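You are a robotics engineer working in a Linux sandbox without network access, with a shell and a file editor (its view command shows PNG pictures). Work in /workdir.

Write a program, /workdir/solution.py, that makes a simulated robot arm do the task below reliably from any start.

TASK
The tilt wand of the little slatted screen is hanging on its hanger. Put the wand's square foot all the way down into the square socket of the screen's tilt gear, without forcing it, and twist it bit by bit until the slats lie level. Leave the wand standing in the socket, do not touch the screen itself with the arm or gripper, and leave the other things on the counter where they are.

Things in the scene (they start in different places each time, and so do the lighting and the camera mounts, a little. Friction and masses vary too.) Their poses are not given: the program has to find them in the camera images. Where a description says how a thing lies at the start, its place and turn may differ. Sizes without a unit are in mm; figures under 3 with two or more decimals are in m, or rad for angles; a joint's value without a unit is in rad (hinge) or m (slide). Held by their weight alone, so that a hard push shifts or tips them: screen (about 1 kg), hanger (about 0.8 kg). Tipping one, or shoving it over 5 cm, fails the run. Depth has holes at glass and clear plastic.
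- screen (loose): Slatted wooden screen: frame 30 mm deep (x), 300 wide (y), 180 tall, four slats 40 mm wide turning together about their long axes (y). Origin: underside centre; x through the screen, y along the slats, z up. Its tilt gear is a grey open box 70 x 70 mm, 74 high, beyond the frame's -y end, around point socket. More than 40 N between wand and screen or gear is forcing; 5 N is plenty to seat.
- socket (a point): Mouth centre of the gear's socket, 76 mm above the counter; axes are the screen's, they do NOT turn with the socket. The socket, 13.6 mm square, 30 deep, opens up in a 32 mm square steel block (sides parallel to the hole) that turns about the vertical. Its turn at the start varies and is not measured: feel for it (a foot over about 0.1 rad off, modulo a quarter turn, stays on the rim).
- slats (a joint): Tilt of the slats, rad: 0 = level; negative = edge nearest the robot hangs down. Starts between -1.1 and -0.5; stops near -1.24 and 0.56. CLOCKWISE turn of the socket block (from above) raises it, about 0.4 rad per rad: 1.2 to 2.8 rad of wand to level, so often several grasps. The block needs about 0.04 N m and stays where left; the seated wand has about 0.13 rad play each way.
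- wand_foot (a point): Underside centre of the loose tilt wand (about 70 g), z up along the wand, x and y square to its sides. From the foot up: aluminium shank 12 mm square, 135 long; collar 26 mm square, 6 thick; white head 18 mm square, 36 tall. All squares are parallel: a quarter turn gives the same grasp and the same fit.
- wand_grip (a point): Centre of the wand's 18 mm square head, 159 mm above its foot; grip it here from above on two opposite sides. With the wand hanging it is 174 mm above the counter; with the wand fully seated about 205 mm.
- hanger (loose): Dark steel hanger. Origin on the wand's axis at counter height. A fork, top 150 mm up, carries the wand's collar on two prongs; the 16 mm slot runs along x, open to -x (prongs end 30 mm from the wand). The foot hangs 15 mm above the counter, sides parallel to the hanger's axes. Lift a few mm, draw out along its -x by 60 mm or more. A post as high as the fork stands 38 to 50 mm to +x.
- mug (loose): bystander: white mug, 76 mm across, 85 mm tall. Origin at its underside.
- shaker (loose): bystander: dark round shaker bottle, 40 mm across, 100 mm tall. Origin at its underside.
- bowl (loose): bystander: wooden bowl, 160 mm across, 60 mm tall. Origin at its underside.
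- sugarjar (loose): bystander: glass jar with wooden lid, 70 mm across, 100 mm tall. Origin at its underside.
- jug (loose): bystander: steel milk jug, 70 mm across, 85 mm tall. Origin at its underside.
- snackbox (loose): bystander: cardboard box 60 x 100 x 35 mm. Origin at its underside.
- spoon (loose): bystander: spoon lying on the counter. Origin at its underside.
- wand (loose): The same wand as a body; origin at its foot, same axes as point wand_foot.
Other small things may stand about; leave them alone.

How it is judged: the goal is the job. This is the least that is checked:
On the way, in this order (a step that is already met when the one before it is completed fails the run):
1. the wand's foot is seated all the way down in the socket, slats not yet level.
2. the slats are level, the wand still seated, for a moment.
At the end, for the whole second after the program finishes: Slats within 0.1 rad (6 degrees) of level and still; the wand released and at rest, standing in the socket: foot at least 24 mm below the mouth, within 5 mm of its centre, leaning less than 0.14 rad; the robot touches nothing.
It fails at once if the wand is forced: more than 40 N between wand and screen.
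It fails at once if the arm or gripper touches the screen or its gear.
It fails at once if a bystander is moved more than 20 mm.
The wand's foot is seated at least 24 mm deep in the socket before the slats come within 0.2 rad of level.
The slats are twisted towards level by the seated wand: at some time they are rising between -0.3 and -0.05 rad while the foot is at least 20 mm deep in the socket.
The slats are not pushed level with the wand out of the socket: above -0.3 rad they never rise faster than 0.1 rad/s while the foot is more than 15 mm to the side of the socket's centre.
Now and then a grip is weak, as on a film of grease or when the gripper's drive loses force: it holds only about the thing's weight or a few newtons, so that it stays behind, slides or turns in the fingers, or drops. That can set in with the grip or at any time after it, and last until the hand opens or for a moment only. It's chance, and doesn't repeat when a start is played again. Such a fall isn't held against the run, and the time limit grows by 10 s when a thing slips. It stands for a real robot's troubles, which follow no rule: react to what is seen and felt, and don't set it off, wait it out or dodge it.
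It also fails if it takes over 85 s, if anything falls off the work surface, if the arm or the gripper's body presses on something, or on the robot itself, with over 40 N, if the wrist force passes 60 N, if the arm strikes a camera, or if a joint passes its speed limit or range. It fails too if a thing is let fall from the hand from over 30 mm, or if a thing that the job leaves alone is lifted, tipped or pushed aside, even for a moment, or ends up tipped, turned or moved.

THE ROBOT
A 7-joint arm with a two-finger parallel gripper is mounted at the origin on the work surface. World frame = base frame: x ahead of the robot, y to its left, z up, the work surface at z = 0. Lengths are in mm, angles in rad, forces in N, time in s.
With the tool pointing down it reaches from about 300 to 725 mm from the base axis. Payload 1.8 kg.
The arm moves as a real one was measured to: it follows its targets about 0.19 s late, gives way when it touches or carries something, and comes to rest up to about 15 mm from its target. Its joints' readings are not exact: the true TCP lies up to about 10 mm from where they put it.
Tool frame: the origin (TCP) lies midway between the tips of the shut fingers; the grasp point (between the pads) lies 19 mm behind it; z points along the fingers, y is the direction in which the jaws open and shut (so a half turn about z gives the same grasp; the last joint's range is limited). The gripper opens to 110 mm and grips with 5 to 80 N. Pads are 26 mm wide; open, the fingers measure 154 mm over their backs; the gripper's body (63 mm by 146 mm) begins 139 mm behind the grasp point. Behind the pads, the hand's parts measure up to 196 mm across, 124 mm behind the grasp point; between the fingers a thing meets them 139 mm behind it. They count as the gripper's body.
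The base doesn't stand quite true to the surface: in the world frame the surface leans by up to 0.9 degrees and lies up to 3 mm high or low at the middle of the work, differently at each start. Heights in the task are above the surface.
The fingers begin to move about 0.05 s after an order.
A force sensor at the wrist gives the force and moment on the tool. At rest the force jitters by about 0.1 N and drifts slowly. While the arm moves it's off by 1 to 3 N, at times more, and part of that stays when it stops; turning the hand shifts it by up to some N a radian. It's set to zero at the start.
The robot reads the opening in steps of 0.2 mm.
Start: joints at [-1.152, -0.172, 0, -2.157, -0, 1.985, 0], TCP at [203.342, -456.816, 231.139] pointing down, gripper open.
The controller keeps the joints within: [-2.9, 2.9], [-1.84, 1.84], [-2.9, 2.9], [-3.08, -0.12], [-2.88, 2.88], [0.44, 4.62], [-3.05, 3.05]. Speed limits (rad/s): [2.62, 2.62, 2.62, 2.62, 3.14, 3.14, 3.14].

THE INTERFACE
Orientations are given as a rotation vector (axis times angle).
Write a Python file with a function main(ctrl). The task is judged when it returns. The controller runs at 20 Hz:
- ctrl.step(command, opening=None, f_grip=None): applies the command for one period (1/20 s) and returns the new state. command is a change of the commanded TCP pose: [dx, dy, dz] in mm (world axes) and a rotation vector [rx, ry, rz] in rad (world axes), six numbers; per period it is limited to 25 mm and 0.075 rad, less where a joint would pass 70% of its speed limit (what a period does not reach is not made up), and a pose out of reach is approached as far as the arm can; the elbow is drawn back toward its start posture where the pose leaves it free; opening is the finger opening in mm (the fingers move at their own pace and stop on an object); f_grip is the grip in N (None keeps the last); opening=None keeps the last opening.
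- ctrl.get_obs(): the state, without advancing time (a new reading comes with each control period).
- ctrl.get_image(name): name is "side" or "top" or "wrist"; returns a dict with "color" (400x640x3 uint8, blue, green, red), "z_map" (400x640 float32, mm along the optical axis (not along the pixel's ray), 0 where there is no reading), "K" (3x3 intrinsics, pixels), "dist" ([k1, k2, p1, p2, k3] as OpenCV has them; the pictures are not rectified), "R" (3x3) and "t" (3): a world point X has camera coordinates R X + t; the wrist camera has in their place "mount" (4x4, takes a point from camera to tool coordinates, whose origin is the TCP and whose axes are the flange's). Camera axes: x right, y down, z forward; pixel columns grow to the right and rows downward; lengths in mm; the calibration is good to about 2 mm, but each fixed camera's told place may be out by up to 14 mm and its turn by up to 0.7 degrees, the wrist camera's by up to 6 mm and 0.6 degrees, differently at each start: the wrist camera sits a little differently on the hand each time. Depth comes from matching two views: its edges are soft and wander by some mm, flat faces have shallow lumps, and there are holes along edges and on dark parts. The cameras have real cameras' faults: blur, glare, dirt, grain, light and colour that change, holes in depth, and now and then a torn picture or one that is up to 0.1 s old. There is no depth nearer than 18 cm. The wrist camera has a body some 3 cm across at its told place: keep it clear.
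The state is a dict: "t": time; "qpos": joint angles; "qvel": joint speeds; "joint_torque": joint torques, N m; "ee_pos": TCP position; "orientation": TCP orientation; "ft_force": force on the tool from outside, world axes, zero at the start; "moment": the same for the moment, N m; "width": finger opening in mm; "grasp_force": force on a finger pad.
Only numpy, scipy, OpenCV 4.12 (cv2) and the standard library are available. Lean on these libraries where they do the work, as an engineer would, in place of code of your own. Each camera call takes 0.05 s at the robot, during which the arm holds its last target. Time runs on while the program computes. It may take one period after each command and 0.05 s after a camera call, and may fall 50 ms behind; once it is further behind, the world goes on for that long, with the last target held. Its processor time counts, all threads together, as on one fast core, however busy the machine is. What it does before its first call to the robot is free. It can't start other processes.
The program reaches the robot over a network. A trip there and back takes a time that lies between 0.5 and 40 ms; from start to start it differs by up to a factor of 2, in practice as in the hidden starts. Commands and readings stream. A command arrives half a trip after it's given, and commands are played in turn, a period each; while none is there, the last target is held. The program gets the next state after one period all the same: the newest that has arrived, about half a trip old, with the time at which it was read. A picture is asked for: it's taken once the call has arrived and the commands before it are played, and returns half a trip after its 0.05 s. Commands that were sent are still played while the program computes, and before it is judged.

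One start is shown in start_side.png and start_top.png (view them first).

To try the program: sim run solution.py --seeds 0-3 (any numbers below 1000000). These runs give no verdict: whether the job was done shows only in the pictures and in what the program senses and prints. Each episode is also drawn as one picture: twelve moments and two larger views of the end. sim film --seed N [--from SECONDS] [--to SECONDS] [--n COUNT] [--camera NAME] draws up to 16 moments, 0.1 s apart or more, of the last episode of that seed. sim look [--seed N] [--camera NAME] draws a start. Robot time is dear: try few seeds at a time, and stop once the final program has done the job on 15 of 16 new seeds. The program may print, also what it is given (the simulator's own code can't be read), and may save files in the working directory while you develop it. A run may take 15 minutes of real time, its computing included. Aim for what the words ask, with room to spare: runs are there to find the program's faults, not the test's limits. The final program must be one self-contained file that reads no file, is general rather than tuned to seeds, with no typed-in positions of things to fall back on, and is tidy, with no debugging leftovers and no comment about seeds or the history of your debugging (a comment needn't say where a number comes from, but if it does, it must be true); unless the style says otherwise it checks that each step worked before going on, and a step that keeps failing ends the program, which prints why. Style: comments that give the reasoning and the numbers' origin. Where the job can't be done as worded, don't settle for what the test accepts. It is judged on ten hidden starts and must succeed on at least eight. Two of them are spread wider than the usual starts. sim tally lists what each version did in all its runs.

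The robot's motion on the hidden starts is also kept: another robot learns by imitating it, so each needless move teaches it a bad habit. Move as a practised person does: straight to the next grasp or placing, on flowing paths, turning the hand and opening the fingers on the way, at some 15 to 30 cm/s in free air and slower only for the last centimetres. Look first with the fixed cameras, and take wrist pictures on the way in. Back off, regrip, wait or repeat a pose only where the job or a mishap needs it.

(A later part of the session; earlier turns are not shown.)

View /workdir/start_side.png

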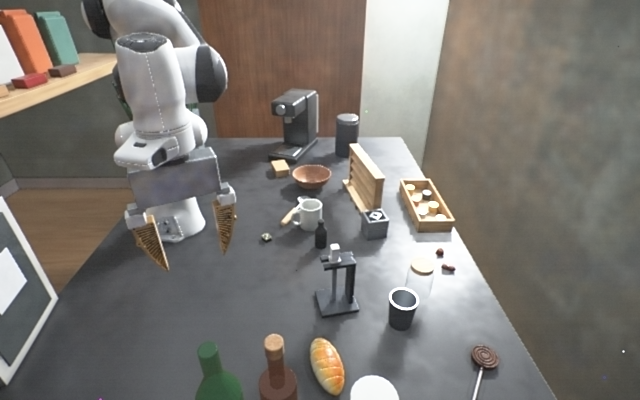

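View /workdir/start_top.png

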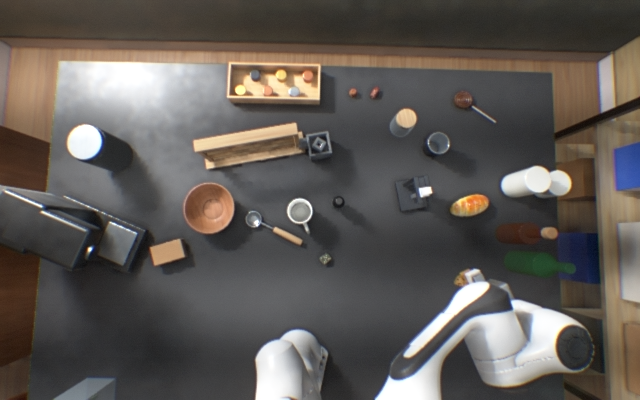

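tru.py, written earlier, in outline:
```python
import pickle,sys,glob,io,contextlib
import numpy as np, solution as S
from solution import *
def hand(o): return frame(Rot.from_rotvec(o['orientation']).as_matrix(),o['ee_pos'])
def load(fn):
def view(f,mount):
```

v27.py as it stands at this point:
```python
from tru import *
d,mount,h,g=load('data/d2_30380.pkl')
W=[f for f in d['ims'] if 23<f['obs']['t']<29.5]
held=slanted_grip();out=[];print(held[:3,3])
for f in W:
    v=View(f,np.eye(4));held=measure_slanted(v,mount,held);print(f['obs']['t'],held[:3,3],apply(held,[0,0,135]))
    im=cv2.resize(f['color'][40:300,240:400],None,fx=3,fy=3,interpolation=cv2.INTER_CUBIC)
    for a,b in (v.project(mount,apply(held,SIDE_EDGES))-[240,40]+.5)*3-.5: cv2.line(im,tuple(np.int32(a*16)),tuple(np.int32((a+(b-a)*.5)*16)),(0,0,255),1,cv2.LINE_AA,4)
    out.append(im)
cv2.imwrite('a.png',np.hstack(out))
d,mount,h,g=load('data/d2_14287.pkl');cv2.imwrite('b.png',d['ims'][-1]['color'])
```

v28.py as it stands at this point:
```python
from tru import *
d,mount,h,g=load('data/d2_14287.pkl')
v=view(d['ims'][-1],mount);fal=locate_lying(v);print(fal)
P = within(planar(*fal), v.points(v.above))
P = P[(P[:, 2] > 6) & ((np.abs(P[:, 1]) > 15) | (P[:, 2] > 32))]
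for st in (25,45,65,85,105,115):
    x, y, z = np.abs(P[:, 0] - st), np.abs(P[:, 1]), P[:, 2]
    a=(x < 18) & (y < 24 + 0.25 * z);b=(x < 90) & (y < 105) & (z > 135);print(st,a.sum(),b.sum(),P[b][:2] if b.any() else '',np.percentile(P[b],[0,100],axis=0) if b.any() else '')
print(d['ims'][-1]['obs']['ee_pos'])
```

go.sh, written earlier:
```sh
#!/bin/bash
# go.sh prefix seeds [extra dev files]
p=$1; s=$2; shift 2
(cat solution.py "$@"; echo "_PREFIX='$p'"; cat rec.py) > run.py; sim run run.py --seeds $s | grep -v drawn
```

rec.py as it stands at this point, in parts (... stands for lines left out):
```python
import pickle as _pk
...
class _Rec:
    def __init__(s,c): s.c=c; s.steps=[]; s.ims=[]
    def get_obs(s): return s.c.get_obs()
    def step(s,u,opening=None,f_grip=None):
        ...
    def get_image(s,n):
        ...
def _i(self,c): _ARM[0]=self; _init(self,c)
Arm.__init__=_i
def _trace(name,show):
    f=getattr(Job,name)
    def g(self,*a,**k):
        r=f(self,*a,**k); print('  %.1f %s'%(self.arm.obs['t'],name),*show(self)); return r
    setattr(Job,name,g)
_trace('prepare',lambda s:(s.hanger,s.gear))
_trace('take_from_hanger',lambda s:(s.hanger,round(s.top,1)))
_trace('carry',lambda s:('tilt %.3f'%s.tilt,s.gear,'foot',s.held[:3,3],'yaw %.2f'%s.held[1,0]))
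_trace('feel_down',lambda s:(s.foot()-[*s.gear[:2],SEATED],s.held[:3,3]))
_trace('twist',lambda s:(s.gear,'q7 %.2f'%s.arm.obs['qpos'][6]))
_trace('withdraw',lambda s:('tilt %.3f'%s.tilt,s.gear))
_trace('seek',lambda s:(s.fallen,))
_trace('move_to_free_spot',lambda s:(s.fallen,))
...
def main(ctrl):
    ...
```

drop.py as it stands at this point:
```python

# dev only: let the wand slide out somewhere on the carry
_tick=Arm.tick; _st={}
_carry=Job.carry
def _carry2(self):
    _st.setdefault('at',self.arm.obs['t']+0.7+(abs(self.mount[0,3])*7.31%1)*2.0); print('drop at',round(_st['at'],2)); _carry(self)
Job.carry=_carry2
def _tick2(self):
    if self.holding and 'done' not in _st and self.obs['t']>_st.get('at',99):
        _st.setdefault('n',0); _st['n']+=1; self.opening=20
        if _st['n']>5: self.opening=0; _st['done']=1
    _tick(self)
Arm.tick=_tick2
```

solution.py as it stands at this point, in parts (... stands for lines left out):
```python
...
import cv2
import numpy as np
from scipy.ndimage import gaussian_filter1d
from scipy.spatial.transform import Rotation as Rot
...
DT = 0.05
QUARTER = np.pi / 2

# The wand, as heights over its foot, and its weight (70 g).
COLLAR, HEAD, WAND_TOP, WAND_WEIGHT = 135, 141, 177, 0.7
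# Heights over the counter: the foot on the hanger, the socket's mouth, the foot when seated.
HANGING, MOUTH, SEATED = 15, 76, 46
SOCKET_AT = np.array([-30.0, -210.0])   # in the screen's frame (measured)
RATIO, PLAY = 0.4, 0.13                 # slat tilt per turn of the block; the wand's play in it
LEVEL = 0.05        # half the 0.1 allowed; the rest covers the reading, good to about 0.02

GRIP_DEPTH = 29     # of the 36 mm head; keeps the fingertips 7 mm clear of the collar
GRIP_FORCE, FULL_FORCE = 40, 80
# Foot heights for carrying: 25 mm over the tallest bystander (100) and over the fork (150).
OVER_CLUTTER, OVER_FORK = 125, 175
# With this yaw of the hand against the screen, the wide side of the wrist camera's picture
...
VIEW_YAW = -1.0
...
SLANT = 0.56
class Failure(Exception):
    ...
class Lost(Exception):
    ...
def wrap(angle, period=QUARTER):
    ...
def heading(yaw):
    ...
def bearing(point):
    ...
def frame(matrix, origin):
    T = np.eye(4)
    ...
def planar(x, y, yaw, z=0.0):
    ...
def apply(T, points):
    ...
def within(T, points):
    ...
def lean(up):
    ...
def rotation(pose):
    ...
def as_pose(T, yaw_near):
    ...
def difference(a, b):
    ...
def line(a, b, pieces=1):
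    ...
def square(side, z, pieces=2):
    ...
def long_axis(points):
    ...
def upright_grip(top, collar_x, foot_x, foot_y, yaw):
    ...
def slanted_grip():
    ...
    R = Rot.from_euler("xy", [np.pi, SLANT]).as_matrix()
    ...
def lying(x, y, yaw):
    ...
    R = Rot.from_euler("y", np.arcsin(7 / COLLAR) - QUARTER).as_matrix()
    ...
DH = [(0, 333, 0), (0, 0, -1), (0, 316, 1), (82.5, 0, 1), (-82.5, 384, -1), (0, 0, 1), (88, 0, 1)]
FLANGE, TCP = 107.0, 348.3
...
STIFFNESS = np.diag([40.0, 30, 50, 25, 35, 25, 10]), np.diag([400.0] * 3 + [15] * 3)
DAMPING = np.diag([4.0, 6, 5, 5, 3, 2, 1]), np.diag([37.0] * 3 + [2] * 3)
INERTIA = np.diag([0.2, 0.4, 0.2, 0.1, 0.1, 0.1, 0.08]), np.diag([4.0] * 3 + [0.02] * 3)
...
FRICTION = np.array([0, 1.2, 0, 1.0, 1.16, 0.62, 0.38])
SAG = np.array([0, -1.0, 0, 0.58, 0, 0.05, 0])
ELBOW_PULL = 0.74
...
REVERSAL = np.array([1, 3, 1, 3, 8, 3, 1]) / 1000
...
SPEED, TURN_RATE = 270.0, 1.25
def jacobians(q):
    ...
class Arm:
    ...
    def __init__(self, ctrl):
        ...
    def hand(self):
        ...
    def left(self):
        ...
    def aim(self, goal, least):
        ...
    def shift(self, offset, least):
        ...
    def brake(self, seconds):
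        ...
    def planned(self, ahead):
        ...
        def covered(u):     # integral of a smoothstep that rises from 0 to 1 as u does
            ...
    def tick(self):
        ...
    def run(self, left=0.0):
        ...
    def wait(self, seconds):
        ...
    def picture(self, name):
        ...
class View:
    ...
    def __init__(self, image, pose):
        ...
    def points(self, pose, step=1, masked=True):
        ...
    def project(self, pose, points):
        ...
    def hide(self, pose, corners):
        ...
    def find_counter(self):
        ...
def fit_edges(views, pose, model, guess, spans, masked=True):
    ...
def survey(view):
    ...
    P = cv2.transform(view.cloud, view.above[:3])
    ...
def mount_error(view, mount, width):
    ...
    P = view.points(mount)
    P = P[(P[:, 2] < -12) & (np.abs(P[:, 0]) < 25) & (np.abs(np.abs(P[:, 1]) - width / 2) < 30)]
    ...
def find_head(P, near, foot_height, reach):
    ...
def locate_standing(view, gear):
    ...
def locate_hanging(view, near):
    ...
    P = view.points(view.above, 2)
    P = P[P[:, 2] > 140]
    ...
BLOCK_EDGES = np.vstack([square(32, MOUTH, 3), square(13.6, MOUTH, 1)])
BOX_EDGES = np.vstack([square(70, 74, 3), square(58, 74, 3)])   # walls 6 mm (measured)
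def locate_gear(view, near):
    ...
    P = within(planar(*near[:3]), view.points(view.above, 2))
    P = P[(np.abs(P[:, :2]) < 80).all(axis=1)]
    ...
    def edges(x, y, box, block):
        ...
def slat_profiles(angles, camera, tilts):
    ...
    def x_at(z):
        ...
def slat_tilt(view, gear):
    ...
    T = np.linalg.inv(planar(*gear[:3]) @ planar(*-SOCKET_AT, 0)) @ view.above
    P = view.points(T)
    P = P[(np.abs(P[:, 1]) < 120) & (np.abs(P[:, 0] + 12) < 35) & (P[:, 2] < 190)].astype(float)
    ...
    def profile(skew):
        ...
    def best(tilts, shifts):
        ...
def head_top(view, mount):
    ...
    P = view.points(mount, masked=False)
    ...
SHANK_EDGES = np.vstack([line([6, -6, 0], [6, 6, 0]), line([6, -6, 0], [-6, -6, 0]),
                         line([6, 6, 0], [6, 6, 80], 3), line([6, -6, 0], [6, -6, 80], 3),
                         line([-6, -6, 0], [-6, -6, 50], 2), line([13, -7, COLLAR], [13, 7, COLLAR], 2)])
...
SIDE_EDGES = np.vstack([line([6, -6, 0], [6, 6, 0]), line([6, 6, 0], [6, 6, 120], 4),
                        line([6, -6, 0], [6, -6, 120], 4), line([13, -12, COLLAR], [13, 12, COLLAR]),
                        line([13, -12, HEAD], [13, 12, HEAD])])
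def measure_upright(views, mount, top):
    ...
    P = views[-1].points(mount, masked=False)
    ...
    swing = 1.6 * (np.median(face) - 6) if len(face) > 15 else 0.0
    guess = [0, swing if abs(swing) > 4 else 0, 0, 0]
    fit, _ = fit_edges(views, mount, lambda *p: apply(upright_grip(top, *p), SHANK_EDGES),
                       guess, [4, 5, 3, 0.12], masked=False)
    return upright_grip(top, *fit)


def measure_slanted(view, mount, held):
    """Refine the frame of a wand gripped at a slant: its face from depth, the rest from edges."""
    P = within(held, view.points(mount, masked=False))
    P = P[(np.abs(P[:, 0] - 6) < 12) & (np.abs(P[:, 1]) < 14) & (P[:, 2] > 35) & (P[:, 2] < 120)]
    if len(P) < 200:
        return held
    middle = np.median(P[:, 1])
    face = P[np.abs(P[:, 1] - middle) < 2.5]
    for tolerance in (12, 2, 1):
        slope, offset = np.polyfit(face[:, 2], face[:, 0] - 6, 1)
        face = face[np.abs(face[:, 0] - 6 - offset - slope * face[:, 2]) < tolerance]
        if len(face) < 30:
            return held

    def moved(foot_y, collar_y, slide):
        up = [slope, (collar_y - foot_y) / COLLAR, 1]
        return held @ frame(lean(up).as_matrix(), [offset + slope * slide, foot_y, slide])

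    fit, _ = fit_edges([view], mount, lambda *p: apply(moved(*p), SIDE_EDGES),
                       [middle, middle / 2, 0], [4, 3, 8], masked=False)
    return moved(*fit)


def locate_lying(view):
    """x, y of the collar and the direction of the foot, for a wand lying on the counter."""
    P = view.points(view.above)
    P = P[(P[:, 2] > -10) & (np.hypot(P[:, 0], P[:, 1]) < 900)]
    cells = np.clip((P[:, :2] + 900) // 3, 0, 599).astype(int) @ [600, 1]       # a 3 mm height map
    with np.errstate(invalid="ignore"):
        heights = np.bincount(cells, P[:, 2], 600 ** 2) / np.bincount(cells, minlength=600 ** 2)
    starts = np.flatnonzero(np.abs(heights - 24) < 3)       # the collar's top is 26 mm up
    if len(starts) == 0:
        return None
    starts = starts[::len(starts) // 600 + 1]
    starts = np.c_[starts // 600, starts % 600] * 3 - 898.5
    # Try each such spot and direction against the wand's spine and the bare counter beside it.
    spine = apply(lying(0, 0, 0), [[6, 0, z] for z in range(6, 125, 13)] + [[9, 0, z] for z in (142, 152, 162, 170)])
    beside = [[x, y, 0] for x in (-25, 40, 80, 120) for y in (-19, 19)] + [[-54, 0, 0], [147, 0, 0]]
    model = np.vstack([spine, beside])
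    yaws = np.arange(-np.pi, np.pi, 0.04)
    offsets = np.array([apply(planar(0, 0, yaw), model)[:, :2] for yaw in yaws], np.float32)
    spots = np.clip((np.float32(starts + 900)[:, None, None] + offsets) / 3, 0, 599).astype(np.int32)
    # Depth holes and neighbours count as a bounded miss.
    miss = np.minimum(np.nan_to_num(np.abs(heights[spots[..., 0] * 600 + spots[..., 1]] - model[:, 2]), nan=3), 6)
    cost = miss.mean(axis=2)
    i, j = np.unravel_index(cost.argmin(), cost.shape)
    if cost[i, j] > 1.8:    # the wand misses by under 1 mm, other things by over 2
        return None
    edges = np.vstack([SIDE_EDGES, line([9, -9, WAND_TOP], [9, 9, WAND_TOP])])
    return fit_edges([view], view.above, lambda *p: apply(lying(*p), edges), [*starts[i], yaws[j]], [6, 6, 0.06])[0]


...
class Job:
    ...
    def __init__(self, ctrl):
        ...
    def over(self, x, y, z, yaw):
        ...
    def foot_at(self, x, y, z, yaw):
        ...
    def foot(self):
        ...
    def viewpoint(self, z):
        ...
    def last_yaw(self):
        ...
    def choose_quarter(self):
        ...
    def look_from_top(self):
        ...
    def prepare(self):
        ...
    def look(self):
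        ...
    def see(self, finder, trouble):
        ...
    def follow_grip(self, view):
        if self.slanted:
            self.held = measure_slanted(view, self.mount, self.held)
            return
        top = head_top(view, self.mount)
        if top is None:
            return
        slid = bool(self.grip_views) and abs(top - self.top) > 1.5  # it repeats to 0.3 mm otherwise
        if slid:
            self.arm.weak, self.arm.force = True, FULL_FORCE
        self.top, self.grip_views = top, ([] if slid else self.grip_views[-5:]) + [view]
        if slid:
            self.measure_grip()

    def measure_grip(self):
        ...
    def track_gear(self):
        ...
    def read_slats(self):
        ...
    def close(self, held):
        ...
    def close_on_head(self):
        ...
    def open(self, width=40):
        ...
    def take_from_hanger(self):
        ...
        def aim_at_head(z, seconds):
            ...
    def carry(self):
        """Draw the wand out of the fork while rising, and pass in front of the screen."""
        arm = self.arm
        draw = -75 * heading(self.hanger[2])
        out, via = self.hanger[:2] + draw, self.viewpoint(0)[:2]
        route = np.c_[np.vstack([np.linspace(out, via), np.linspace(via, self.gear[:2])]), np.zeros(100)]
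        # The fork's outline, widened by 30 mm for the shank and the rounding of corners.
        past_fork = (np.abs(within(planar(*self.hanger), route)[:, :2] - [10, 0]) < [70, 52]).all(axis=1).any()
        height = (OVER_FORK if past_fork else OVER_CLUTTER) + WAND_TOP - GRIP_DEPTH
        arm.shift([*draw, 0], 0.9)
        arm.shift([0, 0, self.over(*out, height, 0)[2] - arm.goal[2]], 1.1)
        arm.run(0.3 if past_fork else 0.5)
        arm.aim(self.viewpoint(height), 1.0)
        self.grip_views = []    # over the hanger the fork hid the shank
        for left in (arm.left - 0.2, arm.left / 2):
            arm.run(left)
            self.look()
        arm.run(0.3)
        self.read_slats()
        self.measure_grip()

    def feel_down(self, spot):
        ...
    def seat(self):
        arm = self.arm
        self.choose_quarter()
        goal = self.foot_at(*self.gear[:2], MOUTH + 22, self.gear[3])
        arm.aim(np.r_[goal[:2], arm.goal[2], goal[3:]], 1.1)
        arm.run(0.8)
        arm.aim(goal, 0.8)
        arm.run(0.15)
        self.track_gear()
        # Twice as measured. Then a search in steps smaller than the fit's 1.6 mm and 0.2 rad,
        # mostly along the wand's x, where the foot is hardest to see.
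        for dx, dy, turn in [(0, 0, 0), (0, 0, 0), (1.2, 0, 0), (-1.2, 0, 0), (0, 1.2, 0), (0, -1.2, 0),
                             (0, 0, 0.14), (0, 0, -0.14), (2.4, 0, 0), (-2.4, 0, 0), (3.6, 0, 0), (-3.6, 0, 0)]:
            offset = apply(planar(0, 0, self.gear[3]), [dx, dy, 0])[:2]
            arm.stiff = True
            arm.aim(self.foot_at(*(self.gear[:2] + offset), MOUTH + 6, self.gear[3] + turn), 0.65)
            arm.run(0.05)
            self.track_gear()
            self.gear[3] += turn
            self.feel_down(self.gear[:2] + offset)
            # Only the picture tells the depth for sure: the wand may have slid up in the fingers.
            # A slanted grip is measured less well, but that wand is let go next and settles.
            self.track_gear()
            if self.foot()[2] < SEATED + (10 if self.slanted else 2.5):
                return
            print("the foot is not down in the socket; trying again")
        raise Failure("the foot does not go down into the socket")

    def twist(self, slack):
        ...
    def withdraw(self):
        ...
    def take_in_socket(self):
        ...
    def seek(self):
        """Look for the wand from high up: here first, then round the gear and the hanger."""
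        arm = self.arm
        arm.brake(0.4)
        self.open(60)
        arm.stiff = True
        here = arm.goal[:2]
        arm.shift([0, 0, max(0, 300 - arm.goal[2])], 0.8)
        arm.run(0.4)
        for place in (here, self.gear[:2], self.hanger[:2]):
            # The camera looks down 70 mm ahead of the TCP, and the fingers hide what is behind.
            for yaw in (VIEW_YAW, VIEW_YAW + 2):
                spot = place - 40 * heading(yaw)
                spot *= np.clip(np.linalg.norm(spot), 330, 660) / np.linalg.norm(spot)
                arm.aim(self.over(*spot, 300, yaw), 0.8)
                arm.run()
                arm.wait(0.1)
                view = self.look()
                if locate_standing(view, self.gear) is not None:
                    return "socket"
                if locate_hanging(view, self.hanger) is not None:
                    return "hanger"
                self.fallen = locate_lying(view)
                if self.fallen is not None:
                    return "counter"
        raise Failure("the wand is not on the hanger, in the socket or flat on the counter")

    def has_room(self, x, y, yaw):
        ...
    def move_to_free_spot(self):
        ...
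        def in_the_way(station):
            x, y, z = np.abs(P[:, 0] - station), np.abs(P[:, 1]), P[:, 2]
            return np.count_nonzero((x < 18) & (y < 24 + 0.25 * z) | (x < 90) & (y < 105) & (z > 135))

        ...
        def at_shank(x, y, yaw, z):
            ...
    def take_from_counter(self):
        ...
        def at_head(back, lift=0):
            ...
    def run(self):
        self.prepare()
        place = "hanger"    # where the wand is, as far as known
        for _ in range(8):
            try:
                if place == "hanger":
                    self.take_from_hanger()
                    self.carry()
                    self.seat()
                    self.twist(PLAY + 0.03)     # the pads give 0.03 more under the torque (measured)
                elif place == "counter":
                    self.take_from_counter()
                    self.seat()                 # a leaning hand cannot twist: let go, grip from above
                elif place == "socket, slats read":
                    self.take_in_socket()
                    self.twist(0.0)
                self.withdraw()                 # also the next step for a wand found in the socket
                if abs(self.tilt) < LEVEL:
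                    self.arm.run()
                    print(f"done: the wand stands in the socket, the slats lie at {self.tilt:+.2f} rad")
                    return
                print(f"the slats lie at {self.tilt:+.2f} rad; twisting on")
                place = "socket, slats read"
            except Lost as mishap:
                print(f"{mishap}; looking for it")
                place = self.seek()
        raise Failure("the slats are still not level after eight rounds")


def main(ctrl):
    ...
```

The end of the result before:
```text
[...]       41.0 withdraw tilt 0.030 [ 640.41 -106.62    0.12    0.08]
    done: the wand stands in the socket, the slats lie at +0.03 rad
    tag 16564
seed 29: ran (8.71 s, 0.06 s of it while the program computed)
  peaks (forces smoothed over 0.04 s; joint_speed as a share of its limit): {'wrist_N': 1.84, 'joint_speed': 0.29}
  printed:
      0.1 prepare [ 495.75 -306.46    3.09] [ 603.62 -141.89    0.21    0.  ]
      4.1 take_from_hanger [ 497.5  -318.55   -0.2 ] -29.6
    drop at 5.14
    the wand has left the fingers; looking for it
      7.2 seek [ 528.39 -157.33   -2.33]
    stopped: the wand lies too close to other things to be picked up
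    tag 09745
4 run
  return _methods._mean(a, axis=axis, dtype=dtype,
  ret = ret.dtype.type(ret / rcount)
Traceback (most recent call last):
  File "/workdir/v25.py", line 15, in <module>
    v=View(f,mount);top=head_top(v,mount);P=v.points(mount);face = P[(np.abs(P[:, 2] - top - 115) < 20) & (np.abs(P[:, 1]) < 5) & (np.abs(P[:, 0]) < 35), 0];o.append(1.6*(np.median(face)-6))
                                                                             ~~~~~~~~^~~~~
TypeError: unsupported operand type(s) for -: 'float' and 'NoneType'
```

```bash
cd /workdir && export OMP_NUM_THREADS=1; cat > v27.py <<'E'
from tru import *
rows=[]
for fn,t0,t1 in (('d3_40662',24.5,32.5),('d3_16564',25.5,32.2)):
    d,mount,h,g=load(f'data/{fn}.pkl')
    W=[f for f in d['ims'] if t0<f['obs']['t']<t1 and f['obs']['width']<25]
    held=slanted_grip();out=[];print(held[:3,3])
    for f in W:
        v=View(f,np.eye(4));held=measure_slanted(v,mount,held);print(f['obs']['t'],held[:3,3],apply(held,[0,0,135]),f['obs']['grasp_force'])
        im=cv2.resize(f['color'][40:300,250:400],None,fx=2,fy=2,interpolation=cv2.INTER_CUBIC)
        for a,b in (v.project(mount,apply(held,SIDE_EDGES))-[250,40]+.5)*2-.5: cv2.line(im,tuple(np.int32(a*16)),tuple(np.int32((a+(b-a)*.5)*16)),(0,0,255),1,cv2.LINE_AA,4)
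        out.append(im)
    rows.append(np.hstack((out+[out[0]*0]*7)[:7]))
cv2.imwrite('a.png',np.vstack(rows))
cv2.imwrite('b.png',np.hstack([load('data/d3_29657.pkl')[0]['ims'][-6]['color'],load('data/d3_09745.pkl')[0]['ims'][-1]['color']]))
E
python3 v27.py
```

```text
[ 79.469   0.    129.58 ]
27.0 [ 76.443   2.398 129.723] [ 6.411  0.485 14.325] 39.99223009835532
28.05 [ 71.579   2.127 121.449] [1.267 0.467 6.217] 39.99214849717873
28.7417 [ 71.701   2.661 121.367] [1.291 0.306 6.207] 39.9921402924565
30.0833 [ 72.727   4.177 120.708] [ 1.269 -0.193  6.255] 39.99616127738307
30.775 [ 76.224   2.808 128.823] [ 6.026  0.42  13.534] 39.99322458906249
32.025 [ 76.404   3.017 128.709] [ 6.024  0.396 13.536] 39.99558616826903
[ 79.469   0.    129.58 ]
26.3083 [ 66.091   0.914 135.269] [ 3.52   0.401 15.646] 39.99969428292388
28.15 [ 62.968   0.386 129.811] [ 0.332  0.654 10.222] 39.99988571511494
29.1833 [ 66.976   3.54  136.75 ] [ 3.832 -0.204 17.487] 39.99970592023601
29.8667 [ 65.558   1.5   135.365] [ 3.563  0.32  15.448] 39.99984001791745
31.8083 [ 69.671   3.601 132.833] [ 3.95   0.228 14.958] 40.01757623471349
```

View /workdir/a.png

View /workdir/b.png

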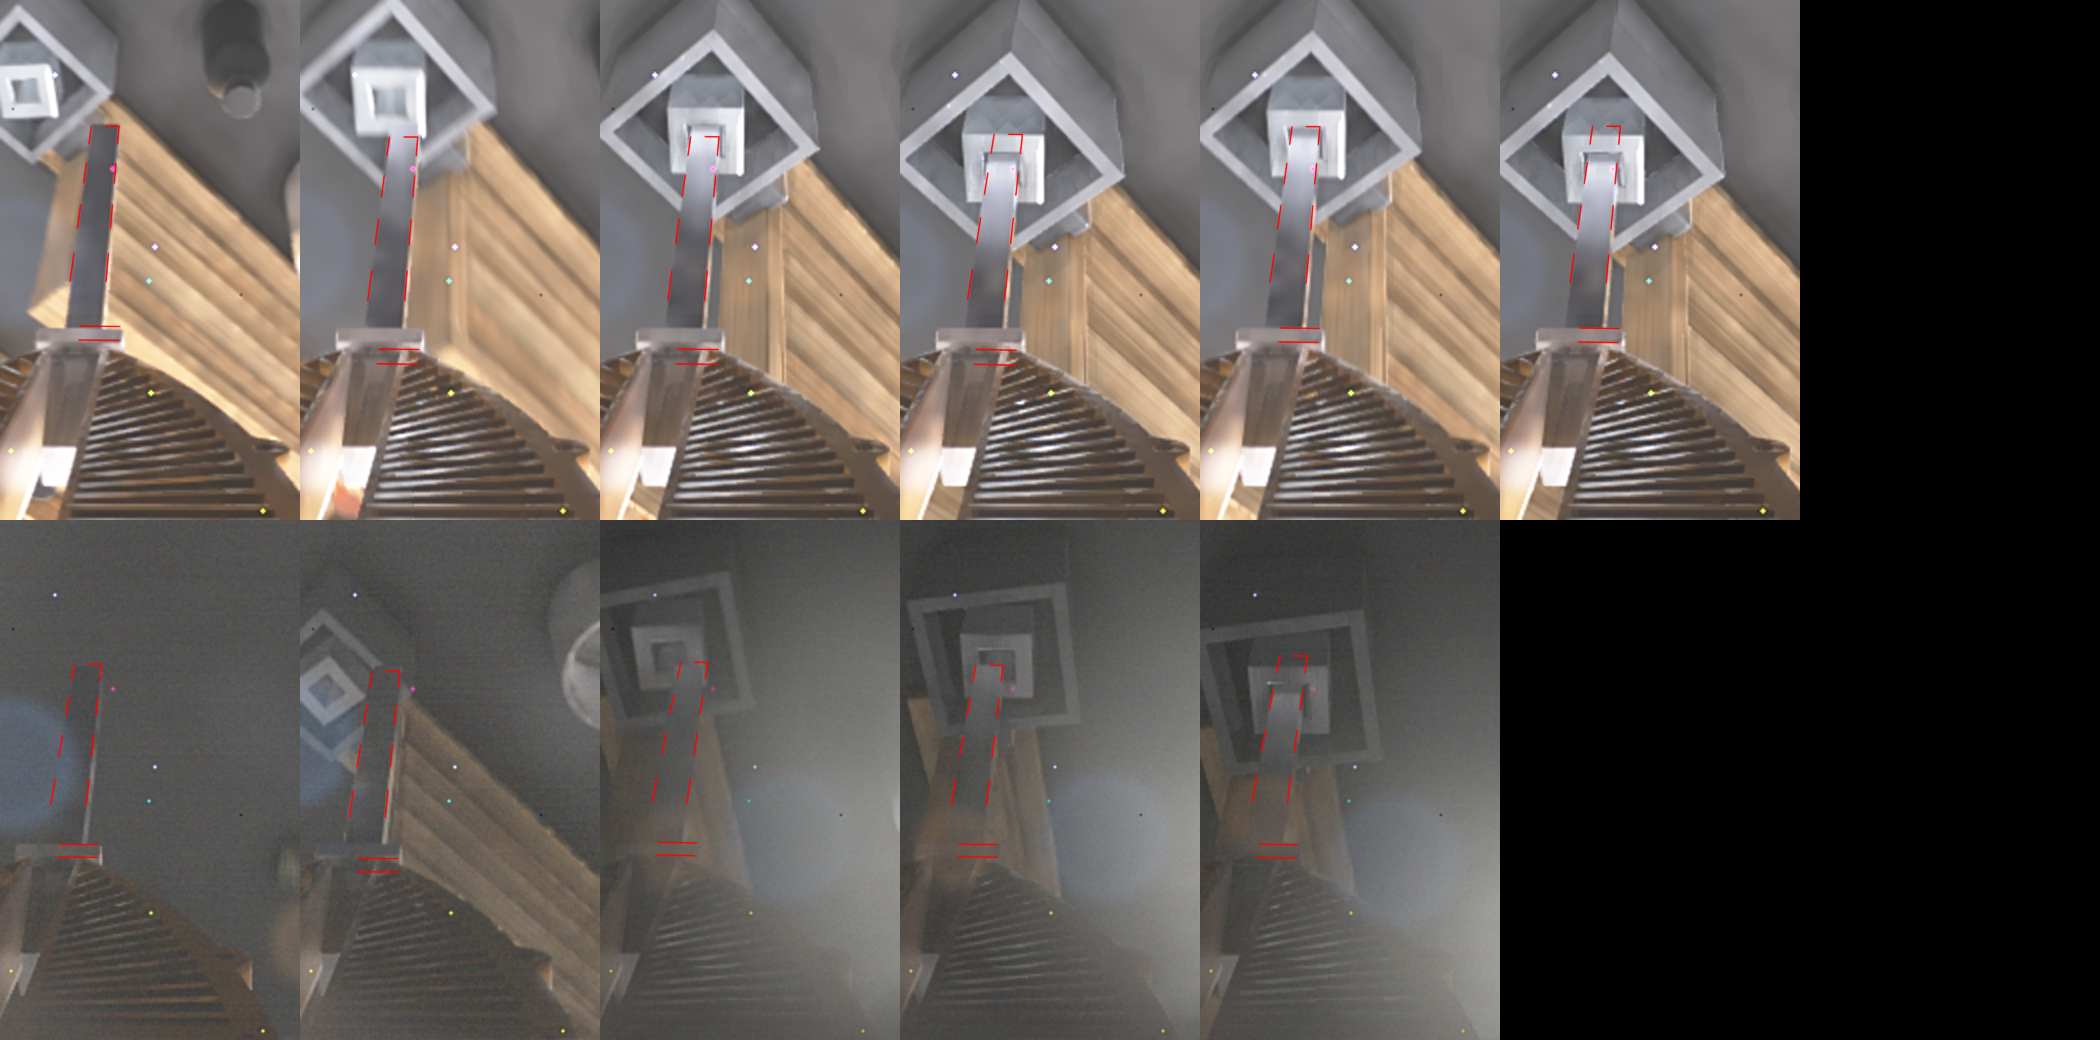

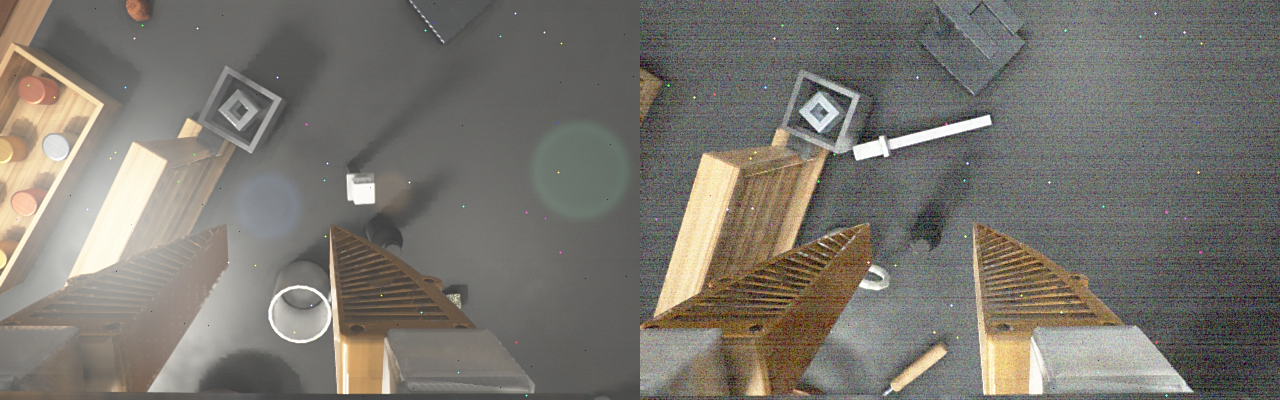

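```bash
cd /workdir && export OMP_NUM_THREADS=1; cat > v28.py <<'E'
from tru import *
d,mount,h,g=load('data/d3_09745.pkl')
v=view(d['ims'][-1],mount);fal=locate_lying(v);print(fal)
P = within(planar(*fal), v.points(v.above))
P = P[(P[:, 2] > np.where(np.abs(P[:, 1]) < 15, 32, 6)) & (P[:, 2] < 215)]
for st in (25,45,65,85,105,115):
    x, y, z = np.abs(P[:, 0] - st), np.abs(P[:, 1]), P[:, 2]
    a=(x < 18) & (y < 24 + 0.25 * z);b=(x < 90) & (y < 105) & (z > 135);print(st,a.sum(),b.sum(),np.percentile(P[a],[0,50,100],axis=0).ravel() if a.any() else '',np.percentile(P[b],[0,50,100],axis=0).ravel() if b.any() else '')
def locate_upright(view, near):
    P = view.points(view.above)
    P = P[(np.abs(P[:, 2] - WAND_TOP - 4) < 10) & (np.linalg.norm(P[:, :2] - near[:2], axis=1) < 150)]
    cells = tuple(((P[:, :2] - near[:2] + 150) // 3).astype(int).T)
    taken = np.zeros((101, 101), np.uint8); taken[cells] = 1
    labels = cv2.connectedComponents(taken)[1][cells]
    for label in np.flatnonzero(np.bincount(labels) > 100):
        Q = P[labels == label]
        centre, length, width, angle = long_axis(Q)
        top = np.percentile(Q[:,2],60)
        print('   ',len(Q),centre,length,width,wrap(angle),top)
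        if 14 < width and length < 34:
            f,s=fit_edges([view], view.above, lambda *p: apply(planar(*p), square(18, top)), [*centre, angle], [4, 4, 0.6]);print('  ->',f[:2],wrap(f[2]),s)
for fn in ('d3_29657','d1_49731'):
    d,mount,h,g=load(f'data/{fn}.pkl');print(fn,g,h)
    for f in d['ims'][-6:]: print(f['obs']['t']);v=view(f,mount);locate_upright(v,d['ims'][-6]['obs']['ee_pos'])
E
python3 v28.py
```

```text
[ 528.214 -157.071   -2.336]
25 0 147  [105.335  90.394 135.015 111.633  99.967 149.038 114.962 104.777 151.531]
45 0 993  [105.335  56.204 135.015 124.935  89.887 149.1   134.993 104.998 151.531]
65 0 1488  [105.335  55.641 135.015 129.611  89.104 149.006 154.933 104.998 151.749]
85 0 1843  [105.335  55.641 135.015 133.43   86.49  148.915 172.725 104.998 151.804]
105 0 1843  [105.335  55.641 135.015 133.43   86.49  148.915 172.725 104.998 151.804]
115 6 1843 [131.573  59.45  143.276 132.326  60.439 148.778 132.543  61.184 150.068] [105.335  55.641 135.015 133.43   86.49  148.915 172.725 104.998 151.804]
d3_29657 [ 653.903 -132.204    0.086] [ 527.382 -388.415    2.928]
8.3417
    334 [ 524.598 -157.894] 17.87039566040039 16.6773681640625 0.6553141291607378 177.54533
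  -> [ 524.026 -157.894] 0.569599839614725 5.503093309243502
    2388 [697.472 -50.833] 80.84532165527344 32.00672149658203 0.09590281105397747 180.59818
10.775
    300 [ 524.519 -162.523] 18.8737735748291 15.715800285339355 0.4841608219636424 177.46492
  -> [ 524.29  -163.094] 0.647017969418858 4.560275544110304
    1461 [698.93  -72.219] 41.82868957519531 33.85478210449219 0.06255814086509837 180.56755
13.2083
    315 [ 526.321 -156.003] 19.055118560791016 16.67534065246582 0.7158559033795635 177.37915
  -> [ 525.578 -156.575] 0.6044273269697467 7.791631267611232
    656 [700.314 -75.443] 30.763853073120117 24.531103134155273 0.11077872123807742 180.49207
  -> [700.257 -77.1  ] 0.016493002737463347 4.4898835003904765
15.6917
    2582 [696.767 -52.085] 78.53009033203125 31.980144500732422 0.11427775704817034 180.75056
18.125
    310 [ 529.081 -160.41 ] 20.240318298339844 19.481945037841797 0.6477462908700868 177.36076
  -> [ 528.91  -160.067] 0.6220320040062828 6.232376992113343
20.55
d1_49731 [ 550.28  -109.366   -0.185] [ 451.868 -402.632    2.605]
10.6667
    332 [ 524.483 -111.179] 18.05938720703125 15.57796573638916 -0.21423546388838854 176.92163
  -> [ 522.14  -112.779] 0.6022751435118239 4.380228391708894
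    3099 [605.225  -9.787] 100.175537109375 33.54839324951172 -0.19600878938788657 180.70988
13.1833
    312 [ 528.073 -113.777] 16.464866638183594 15.914091110229492 -0.20372436654000925 176.58577
  -> [ 528.701 -111.777] 0.7585005214655194 4.424041696893614
    2892 [605.046 -29.061] 66.84245300292969 33.01176452636719 -0.2066643632254026 180.63924
15.625
    333 [ 525.852 -111.938] 18.341188430786133 15.568324089050293 -0.3753583077348366 176.7418
  -> [ 522.937 -114.338] 0.526866580270692 2.987229670541705
    2227 [604.464 -15.205] 90.123779296875 32.39979553222656 -0.20617580632342758 180.60005
18.125
    345 [ 528.174 -114.129] 17.05206871032715 17.014739990234375 -0.17780914597244823 176.61325
  -> [ 529.431 -112.015] 0.7244157420330803 4.737559945232926
    3100 [604.513 -27.196] 70.72715759277344 33.638267517089844 -0.14448114966870618 180.66295
20.5667
23.0167
```

```bash
cd /workdir && export OMP_NUM_THREADS=1; python3 -c "
from tru import *
d,mount,h,g=load('data/d3_09745.pkl');print(mount)"; grep -n "def carry" -B32 -A24 solution.py | head -5
```

```text
[[  -0.      -0.98    -0.199   69.655]
 [   1.      -0.      -0.      24.174]
 [   0.      -0.199    0.98  -218.271]
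 [   0.       0.       0.       1.   ]]
850-
851-    def take_from_hanger(self):
852-        arm = self.arm
853-        top = HANGING + WAND_TOP
854-
```

```bash
cd /workdir && cp solution.py old_v3.py && python3 - <<'E'
s=open('solution.py').read()
def rep(a,b):
    global s
    assert s.count(a)==1,(s.count(a),a)
    s=s.replace(a,b)
rep('''            return np.count_nonzero((x < 18) & (y < 24 + 0.25 * z) | (x < 90) & (y < 105) & (z > 135))
''','''            # The fingers, and from 147 mm up the hand (63 x 196 mm), each with a margin.
            return np.count_nonzero((x < 18) & (y < 24 + 0.25 * z) | (x < 45) & (y < 105) & (z > 135))
''')
# pooled slanted fit
rep('''def measure_slanted(view, mount, held):''','''def measure_slanted(views, mount, held):''')
rep("P = within(held, view.points(mount, masked=False))","P = within(held, views[-1].points(mount, masked=False))")
rep('''fit_edges([view], mount, lambda *p: apply(moved(*p), SIDE_EDGES),
                       [middle, middle / 2, 0], [4, 3, 8], masked=False)''','''fit_edges(views, mount, lambda *p: apply(moved(*p), SIDE_EDGES),
                       [middle, middle / 2, 0], [4, 3, 4], masked=False)''')
rep('''            self.held = measure_slanted(view, self.mount, self.held)
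''','''            self.grip_views = self.grip_views[-3:] + [view]
            self.held = measure_slanted(self.grip_views, self.mount, self.held)
''')
rep('''            # A slanted grip is measured less well, but that wand is let go next and settles.
            self.track_gear()
            if self.foot()[2] < SEATED + (10 if self.slanted else 2.5):
''','''            self.track_gear()
            if self.foot()[2] < SEATED + 3.5:   # the heights are good to about 2 mm
''')
rep('''def locate_lying(view):''','''def locate_upright(view, near):
    """x, y and yaw of the head of a wand that has landed on its foot and stayed up."""
    P = view.points(view.above)
    P = P[(np.abs(P[:, 2] - WAND_TOP) < 10) & (np.abs(P[:, :2] - near[:2]) < 200).all(axis=1)]
    cells = tuple(((P[:, :2] - near[:2] + 200) // 3).astype(int).T)
    taken = np.zeros((134, 134), np.uint8)
    taken[cells] = 1
    labels = cv2.connectedComponents(taken)[1][cells]
    for label in np.flatnonzero(np.bincount(labels) > 100):
        centre, length, width, angle = long_axis(P[labels == label])
        if 14 < width and length < 24:      # the head is 18 mm square; the screen's rail is 34 wide
            return np.r_[centre, angle]
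    return None


def locate_lying(view):''')
a=s.index("    def take_from_hanger(self):");b=s.index("        self.grip_views = []    # over the hanger")
s=s[:a]+'''    def take_from_above(self, locate, place, foot_height, opening):
        """Grip the upright wand near `place` and return that place as `locate` last saw it."""
        arm = self.arm
        top = foot_height + WAND_TOP

        def aim_at_head(z):
            seen = self.see(lambda view: locate(view, place), Lost("the wand is not where it was"))
            arm.aim(self.over(*seen[:2], z, arm.goal[3] + wrap(seen[2] - arm.goal[3])), 0.75)
            return seen

        # Come in a little high and short, where the camera sees past the fingers.
        yaw = VIEW_YAW + wrap(place[2] - VIEW_YAW)
        arm.opening = opening
        arm.aim(self.over(*(place[:2] - 20 * heading(yaw)), top + 50, yaw), 0.8)
        arm.run(0.25)
        place = aim_at_head(top + 10)
        arm.run(0.15)
        for _ in range(4):
            place = aim_at_head(top - GRIP_DEPTH)
            arm.run()
            arm.tick()
            if self.close_on_head():
                # The short lift off its support also shows whether the wand comes along.
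                arm.shift([0, 0, 10], 0.4)
                arm.run()
                self.look()
                if self.grip_views and self.top < 5 - GRIP_DEPTH and not arm.weak:
                    return place
            print("the grip on the wand's head did not hold; gripping again")
            self.open(opening)
        raise Failure("cannot get a firm grip on the wand's head")

    def carry(self, start, draw):
        """Rise while drawing the wand `draw` mm out of the fork, and pass in front of the screen."""
        arm = self.arm
        out, via = start[:2] - draw * heading(start[2]), self.viewpoint(0)[:2]
        route = np.c_[np.vstack([np.linspace(out, via), np.linspace(via, self.gear[:2])]), np.zeros(100)]
        # The fork's outline, widened by 30 mm for the shank and the rounding of corners.
        past_fork = (np.abs(within(planar(*self.hanger), route)[:, :2] - [10, 0]) < [70, 52]).all(axis=1).any()
        height = (OVER_FORK if past_fork else OVER_CLUTTER) + WAND_TOP - GRIP_DEPTH
        arm.shift([*(out - start[:2]), 0], 0.9)
        arm.shift([0, 0, self.over(*out, height, 0)[2] - arm.goal[2]], 1.1)
        arm.run(0.3 if past_fork else 0.5)
        arm.aim(self.viewpoint(height), 1.0)
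'''+s[b:]
rep('''                    self.take_from_hanger()
                    self.carry()
                    self.seat()
                    self.twist(PLAY + 0.03)     # the pads give 0.03 more under the torque (measured)
                elif place == "counter":
''','''                    self.hanger = self.take_from_above(locate_hanging, self.hanger, HANGING, 60)
                    self.carry(self.hanger, 75)
                    self.seat()
                    self.twist(SLACK)
                elif place == "upright":        # fingers narrow, as it may stand beside the screen
                    self.carry(self.take_from_above(locate_upright, self.fallen, 0, 36), 0)
                    self.seat()
                    self.twist(SLACK)
                elif place == "lying":
''')
rep('''                    return "counter"
        raise Failure("the wand is not on the hanger, in the socket or flat on the counter")
''','''                    return "lying"
                self.fallen = locate_upright(view, place)
                if self.fallen is not None:
                    return "upright"
        raise Failure("the wand is not on the hanger or in the socket, nor upright or flat on the counter")
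''')
rep('''LEVEL = 0.05 ''','''SLACK = PLAY + 0.03                     # the pads give that much more under the torque (measured)
LEVEL = 0.05 ''')
open('solution.py','w').write(s)
E
sed -i "s/_trace('take_from_hanger'/_trace('take_from_above'/" rec.py; sed -i 's/def _carry2(self):/def _carry2(self,*a):/; s/_carry(self)$/_carry(self,*a)/' drop.py
cat > v27.py <<'E'
from tru import *
for fn,t0,t1 in (('d2_30380',23,29.5),('d3_40662',24.5,32.5),('d3_16564',25.5,32.2)):
    d,mount,h,g=load(f'data/{fn}.pkl')
    W=[f for f in d['ims'] if t0<f['obs']['t']<t1 and f['obs']['width']<25]
    held=slanted_grip();V=[];print(held[:3,3])
    for f in W:
        V=V[-3:]+[View(f,np.eye(4))];held=measure_slanted(V,mount,held);print(f['obs']['t'],held[:3,3],apply(held,[0,0,135]))
E
OMP_NUM_THREADS=1 python3 v27.py; ./go.sh d4 26,29,24 drop.py
```

```text
[ 79.469   0.    129.58 ]
23.6333 [ 77.145   2.018 128.541] [ 5.207  0.581 14.314]
25.275 [ 77.406   2.03  129.457] [ 5.609  0.834 15.139]
26.3167 [ 76.939   2.016 129.751] [ 5.894  0.899 14.962]
27.0167 [ 77.263   1.949 129.551] [ 5.977  0.865 14.912]
28.9083 [ 77.887   2.201 126.94 ] [ 4.828  0.927 13.424]
[ 79.469   0.    129.58 ]
27.0 [ 76.502   2.398 129.821] [ 6.47   0.485 14.423]
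28.05 [ 76.338   2.257 129.255] [ 6.031  0.596 14.019]
28.7417 [ 76.274   2.431 129.09 ] [ 5.982  0.582 13.849]
30.0833 [ 77.679   2.656 128.631] [ 6.056  0.554 14.216]
30.775 [ 76.427   2.763 128.941] [ 6.02  0.39 13.78]
32.025 [ 76.509   3.003 128.886] [ 6.134  0.382 13.71 ]
[ 79.469   0.    129.58 ]
26.3083 [ 66.091   0.914 135.269] [ 3.52   0.401 15.646]
28.15 [ 65.884   0.81  135.378] [ 3.249  0.164 15.79 ]
29.1833 [ 66.471   1.024 135.714] [ 3.204  0.115 16.461]
29.8667 [ 65.665   1.078 135.107] [ 3.4    0.296 15.326]
31.8083 [ 69.556   2.655 132.559] [ 3.794  0.141 14.686]
seed 26: ran (28.12 s, 0.07 s of it while the program computed)
  peaks (forces smoothed over 0.04 s; joint_speed as a share of its limit): {'wrist_N': 4.97, 'joint_speed': 0.42}
  printed:
      0.1 prepare [ 527.38 -388.41    2.93] [ 653.9  -132.2     0.09    0.  ]
      4.1 take_from_above [ 527.38 -388.41    2.93] -31.0
    drop at 6.27
      6.4 carry tilt -0.530 [ 675.38 -151.92    0.05   -0.22] foot [  0.75  -0.75 146.04] yaw 0.05
    the wand has left the fingers; looking for it
      8.3 seek [ 524.79 -157.99    2.11]
      11.2 take_from_above [ 548.76 -404.83   -0.27] -31.0
    drop at 6.27
      13.0 carry tilt -0.550 [ 675.56 -151.02    0.05   -0.22] foot [  1.62  -0.22 146.02] yaw 0.00
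      16.5 feel_down [1.48 0.02 0.78] [  1.62  -0.22 146.02]
      19.1 twist [ 675.74 -146.65    0.05   -1.64] q7 1.61
      21.1 withdraw tilt 0.050 [ 675.59 -150.58    0.05   -0.07]
    the slats lie at +0.05 rad; twisting on
      25.0 twist [ 675.95 -146.26    0.05   -1.54] q7 1.14
      26.8 withdraw tilt 0.010 [ 675.64 -150.59    0.04    0.03]
    done: the wand stands in the socket, the slats lie at +0.01 rad
    tag 29657
seed 29: ran (45.32 s, 0.23 s of it while the program computed)
  peaks (forces smoothed over 0.04 s; joint_speed as a share of its limit): {'wrist_N': 3.97, 'joint_speed': 0.5}
  printed:
      0.1 prepare [ 495.75 -306.46    3.09] [ 603.62 -141.89    0.21    0.  ]
    the grip on the wand's head did not hold; gripping again
      5.9 take_from_above [ 495.75 -306.46    3.09] -29.0
    drop at 6.96
    the wand has left the fingers; looking for it
      9.0 seek [ 528.3  -158.36   -2.31]
      19.0 move_to_free_spot [176.9  347.57  -0.8 ]
      29.2 take_from_counter [177.9  351.21  -0.78] [ 76.05   2.4  129.97] [ 597.49 -151.48    0.16   -0.28]
      32.6 feel_down [ 1.53  1.62 -0.6 ] [ 77.04   2.57 129.62]
      35.1 withdraw tilt -1.070 [ 603.38 -155.51    0.16   -0.26]
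    the slats lie at -1.07 rad; twisting on
      42.0 twist [ 604.13 -151.9     0.16   -1.38] q7 1.34
      43.9 withdraw tilt -0.010 [ 603.93 -154.96    0.15    0.18]
    done: the wand stands in the socket, the slats lie at -0.01 rad
    tag 09745
seed 24: ran (51.6 s, 0.31 s of it while the program computed)
  peaks (forces smoothed over 0.04 s; joint_speed as a share of its limit): {'wrist_N': 6.07, 'joint_speed': 0.53}
  printed:
      0.2 prepare [ 426.04 -347.13    2.28] [487.7  -39.9    0.02   0.  ]
      3.7 take_from_above [ 426.04 -347.13    2.28] -29.6
    drop at 5.56
    the wand has left the fingers; looking for it
      7.7 seek [319.5   36.47  -1.59]
      16.2 move_to_free_spot [141.32 363.5   -0.3 ]
      26.0 take_from_counter [136.24 369.47  -0.29] [ 79.42   0.84 129.42] [499.1  -69.09  -0.02  -0.26]
      29.5 feel_down [1.51 1.11 0.47] [ 79.59   1.12 129.04]
    the foot is not down in the socket; trying again
      30.7 feel_down [ 0.68  1.12 34.59] [ 77.65   1.38 125.54]
    the foot is not down in the socket; trying again
      31.9 feel_down [ 0.79 -0.95 33.67] [ 77.37   1.44 125.92]
    the foot is not down in the socket; trying again
      33.9 feel_down [0.81 1.15 3.76] [ 77.92   1.36 125.78]
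    the foot is not down in the socket; trying again
      35.9 feel_down [0.99 1.15 5.14] [ 76.81   1.22 125.14]
    the foot is not down in the socket; trying again
      37.9 feel_down [0.45 1.3  5.82] [ 76.39   0.71 124.93]
    the foot is not down in the socket; trying again
      40.0 feel_down [1.09 1.79 5.91] [ 75.84   0.63 125.27]
    the foot is not down in the socket; trying again
      42.0 feel_down [1.08 1.15 5.92] [ 75.94   0.35 125.23]
    the foot is not down in the socket; trying again
      44.1 feel_down [0.24 0.02 5.07] [ 77.13   0.57 125.38]
    the foot is not down in the socket; trying again
      46.1 feel_down [0.8  1.4  5.36] [ 76.6    0.53 125.03]
    the foot is not down in the socket; trying again
      48.1 feel_down [-0.05 -0.88  5.63] [ 76.06   0.4  125.39]
    the foot is not down in the socket; trying again
      50.1 feel_down [1.15 2.45 5.34] [ 75.9    0.36 125.9 ]
    the foot is not down in the socket; trying again
    stopped: the foot does not go down into the socket
    tag 14287
3 run
```

```bash
cd /workdir && python3 - <<'E'
s=open('solution.py').read()
def rep(a,b):
    global s
    assert s.count(a)==1,(s.count(a),a)
    s=s.replace(a,b)
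rep('''            self.grip_views = self.grip_views[-3:] + [view]
            self.held = measure_slanted(self.grip_views, self.mount, self.held)
''','''            if self.foot()[2] > MOUTH - 3:      # this fit needs the foot in sight
                self.grip_views = self.grip_views[-3:] + [view]
                self.held = measure_slanted(self.grip_views, self.mount, self.held)
''')
rep("LEVEL = 0.05        # half the 0.1 allowed; the rest covers the reading, good to about 0.02","LEVEL = 0.06        # of the 0.1 allowed; the rest covers the reading, good to about 0.02")
open('solution.py','w').write(s)
E
cat > weak.py <<'E'

# dev only: a weak grip from some moment on until the hand opens, or a momentary slide
_tick=Arm.tick; _st={}
_carry=Job.carry
def _carry2(self,*a):
    u=abs(self.mount[0,3])*7.31%1
    if 'at' not in _st:
        _st['at']=self.arm.obs['t']+_LO+u*(_HI-_LO); print('mishap at',round(_st['at'],2),_MODE)
    _carry(self,*a)
Job.carry=_carry2
def _tick2(self):
    on='done' not in _st and self.obs['t']>_st.get('at',99)
    if on and not self.holding: _st['done']=1; on=False
    if on and _MODE=='weak':
        f=self.force; self.force=5; _tick(self); self.force=f; return
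    if on and _MODE=='slide':
        _st['n']=_st.get('n',0)+1; self.opening=19
        if _st['n']>_N: self.opening=0; _st['done']=1
    _tick(self)
Arm.tick=_tick2
E
echo "_LO,_HI,_MODE,_N=5.5,8.5,'weak',0" > m1.py; echo "_LO,_HI,_MODE,_N=1.0,5.5,'slide',1" > m2.py
./go.sh w1 40-42 weak.py m1.py; ./go.sh w2 43-45 weak.py m2.py
```

```text
seed 40: ran (16.2 s)
  peaks (forces smoothed over 0.04 s; joint_speed as a share of its limit): {'wrist_N': 4.45, 'joint_speed': 0.39}
  printed:
      0.1 prepare [ 502.7  -382.48    2.43] [ 569.33 -105.49   -0.17    0.  ]
      3.9 take_from_above [ 502.7  -382.48    2.43] -30.5
    mishap at 9.87 weak
      6.2 carry tilt -0.730 [ 590.5  -108.9    -0.2     0.01] foot [  0.    -0.53 146.37] yaw 0.01
      10.1 feel_down [ 2.07  0.3  -0.46] [  0.    -0.53 146.37]
    the grip has weakened; gripping again
      12.9 twist [ 592.   -104.03   -0.2    -1.78] q7 1.80
      14.8 withdraw tilt 0.015 [ 591.53 -106.84   -0.2    -0.22]
    done: the wand stands in the socket, the slats lie at +0.02 rad
    tag 23088
seed 41: ran (17.6 s, 0.1 s of it while the program computed)
  peaks (forces smoothed over 0.04 s; joint_speed as a share of its limit): {'wrist_N': 5.02, 'joint_speed': 0.39}
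  printed:
      0.2 prepare [ 541.48 -251.55    0.18] [514.99 -71.69  -0.13   0.  ]
      4.4 take_from_above [ 541.48 -251.55    0.18] -30.5
    mishap at 12.42 weak
      6.7 carry tilt -0.855 [532.39 -93.97  -0.15   0.41] foot [  0.75   0.22 146.46] yaw 0.04
      10.8 feel_down [1.13 0.7  0.33] [  0.75   0.22 146.46]
    the grip has weakened; gripping again
      14.3 twist [535.58 -87.81  -0.15  -1.71] q7 1.78
      16.2 withdraw tilt -0.015 [533.22 -92.51  -0.14  -0.13]
    done: the wand stands in the socket, the slats lie at -0.01 rad
    tag 29711
seed 42: ran (16.83 s)
  peaks (forces smoothed over 0.04 s; joint_speed as a share of its limit): {'wrist_N': 5.23, 'joint_speed': 0.45}
  printed:
      0.2 prepare [ 377.85 -250.28    2.87] [ 580.71 -232.01    0.08    0.  ]
      3.8 take_from_above [ 377.85 -250.28    2.87] -28.9
    mishap at 11.93 weak
      6.3 carry tilt -0.690 [ 576.92 -245.42    0.06    0.26] foot [ -1.12  -0.53 148.16] yaw -0.01
      9.8 feel_down [ 0.58  0.87 -1.03] [ -1.12  -0.53 148.16]
      12.3 twist [ 577.03 -236.84    0.06   -3.01] q7 2.80
      15.4 withdraw tilt -0.015 [ 577.91 -243.14    0.06    0.11]
    done: the wand stands in the socket, the slats lie at -0.01 rad
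    tag 70346
3 run
seed 43: ran (16.8 s)
  peaks (forces smoothed over 0.04 s; joint_speed as a share of its limit): {'wrist_N': 5.0, 'joint_speed': 0.42}
  printed:
      0.2 prepare [ 427.98 -447.7     2.53] [ 630.36 -124.35    0.15    0.  ]
      3.6 take_from_above [ 427.98 -447.7     2.53] -31.0
    mishap at 4.62 slide
      6.1 carry tilt -0.935 [ 636.11 -147.6     0.1     0.86] foot [  0.     0.22 146.03] yaw -0.04
      10.3 feel_down [0.23 0.77 0.82] [  0.     0.22 146.03]
    the grip has weakened; gripping again
      13.4 twist [ 635.44 -140.46    0.1    -1.5 ] q7 1.47
      15.4 withdraw tilt 0.025 [ 637.36 -146.2     0.1     0.05]
    done: the wand stands in the socket, the slats lie at +0.03 rad
    tag 40894
seed 44: ran (16.08 s)
  peaks (forces smoothed over 0.04 s; joint_speed as a share of its limit): {'wrist_N': 5.34, 'joint_speed': 0.45}
  printed:
      0.1 prepare [ 497.69 -352.87    3.11] [ 611.45 -170.11    0.19    0.  ]
      4.0 take_from_above [ 497.69 -352.87    3.11] -30.2
    mishap at 6.67 slide
      6.3 carry tilt -0.510 [ 602.39 -187.66    0.16   -0.07] foot [  0.75   0.22 146.61] yaw 0.02
      10.0 feel_down [1.42 0.66 0.08] [  0.75   0.22 146.61]
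    the grip has weakened; gripping again
      12.8 twist [ 605.57 -180.84    0.16   -1.36] q7 1.27
      14.7 withdraw tilt 0.000 [ 603.36 -185.57    0.17    0.21]
    done: the wand stands in the socket, the slats lie at +0.00 rad
    tag 21117
seed 45: ran (19.47 s, 0.22 s of it while the program computed)
  peaks (forces smoothed over 0.04 s; joint_speed as a share of its limit): {'wrist_N': 4.24, 'joint_speed': 0.39}
  printed:
      0.2 prepare [ 554.97 -457.58    3.11] [680.01 -66.35  -0.01   0.  ]
    the grip on the wand's head did not hold; gripping again
      6.1 take_from_above [ 554.97 -457.58    3.11] -29.7
    mishap at 11.47 slide
      8.9 carry tilt -0.855 [668.53 -72.28  -0.05   0.45] foot [  0.     0.53 147.29] yaw -0.00
      13.1 feel_down [ 1.31  1.14 -0.27] [  0.     0.53 147.29]
    the grip has weakened; gripping again
      16.1 twist [668.71 -65.87  -0.05  -1.63] q7 1.72
      18.1 withdraw tilt 0.015 [668.76 -71.56  -0.05  -0.08]
    done: the wand stands in the socket, the slats lie at +0.02 rad
    tag 33653
3 run
```

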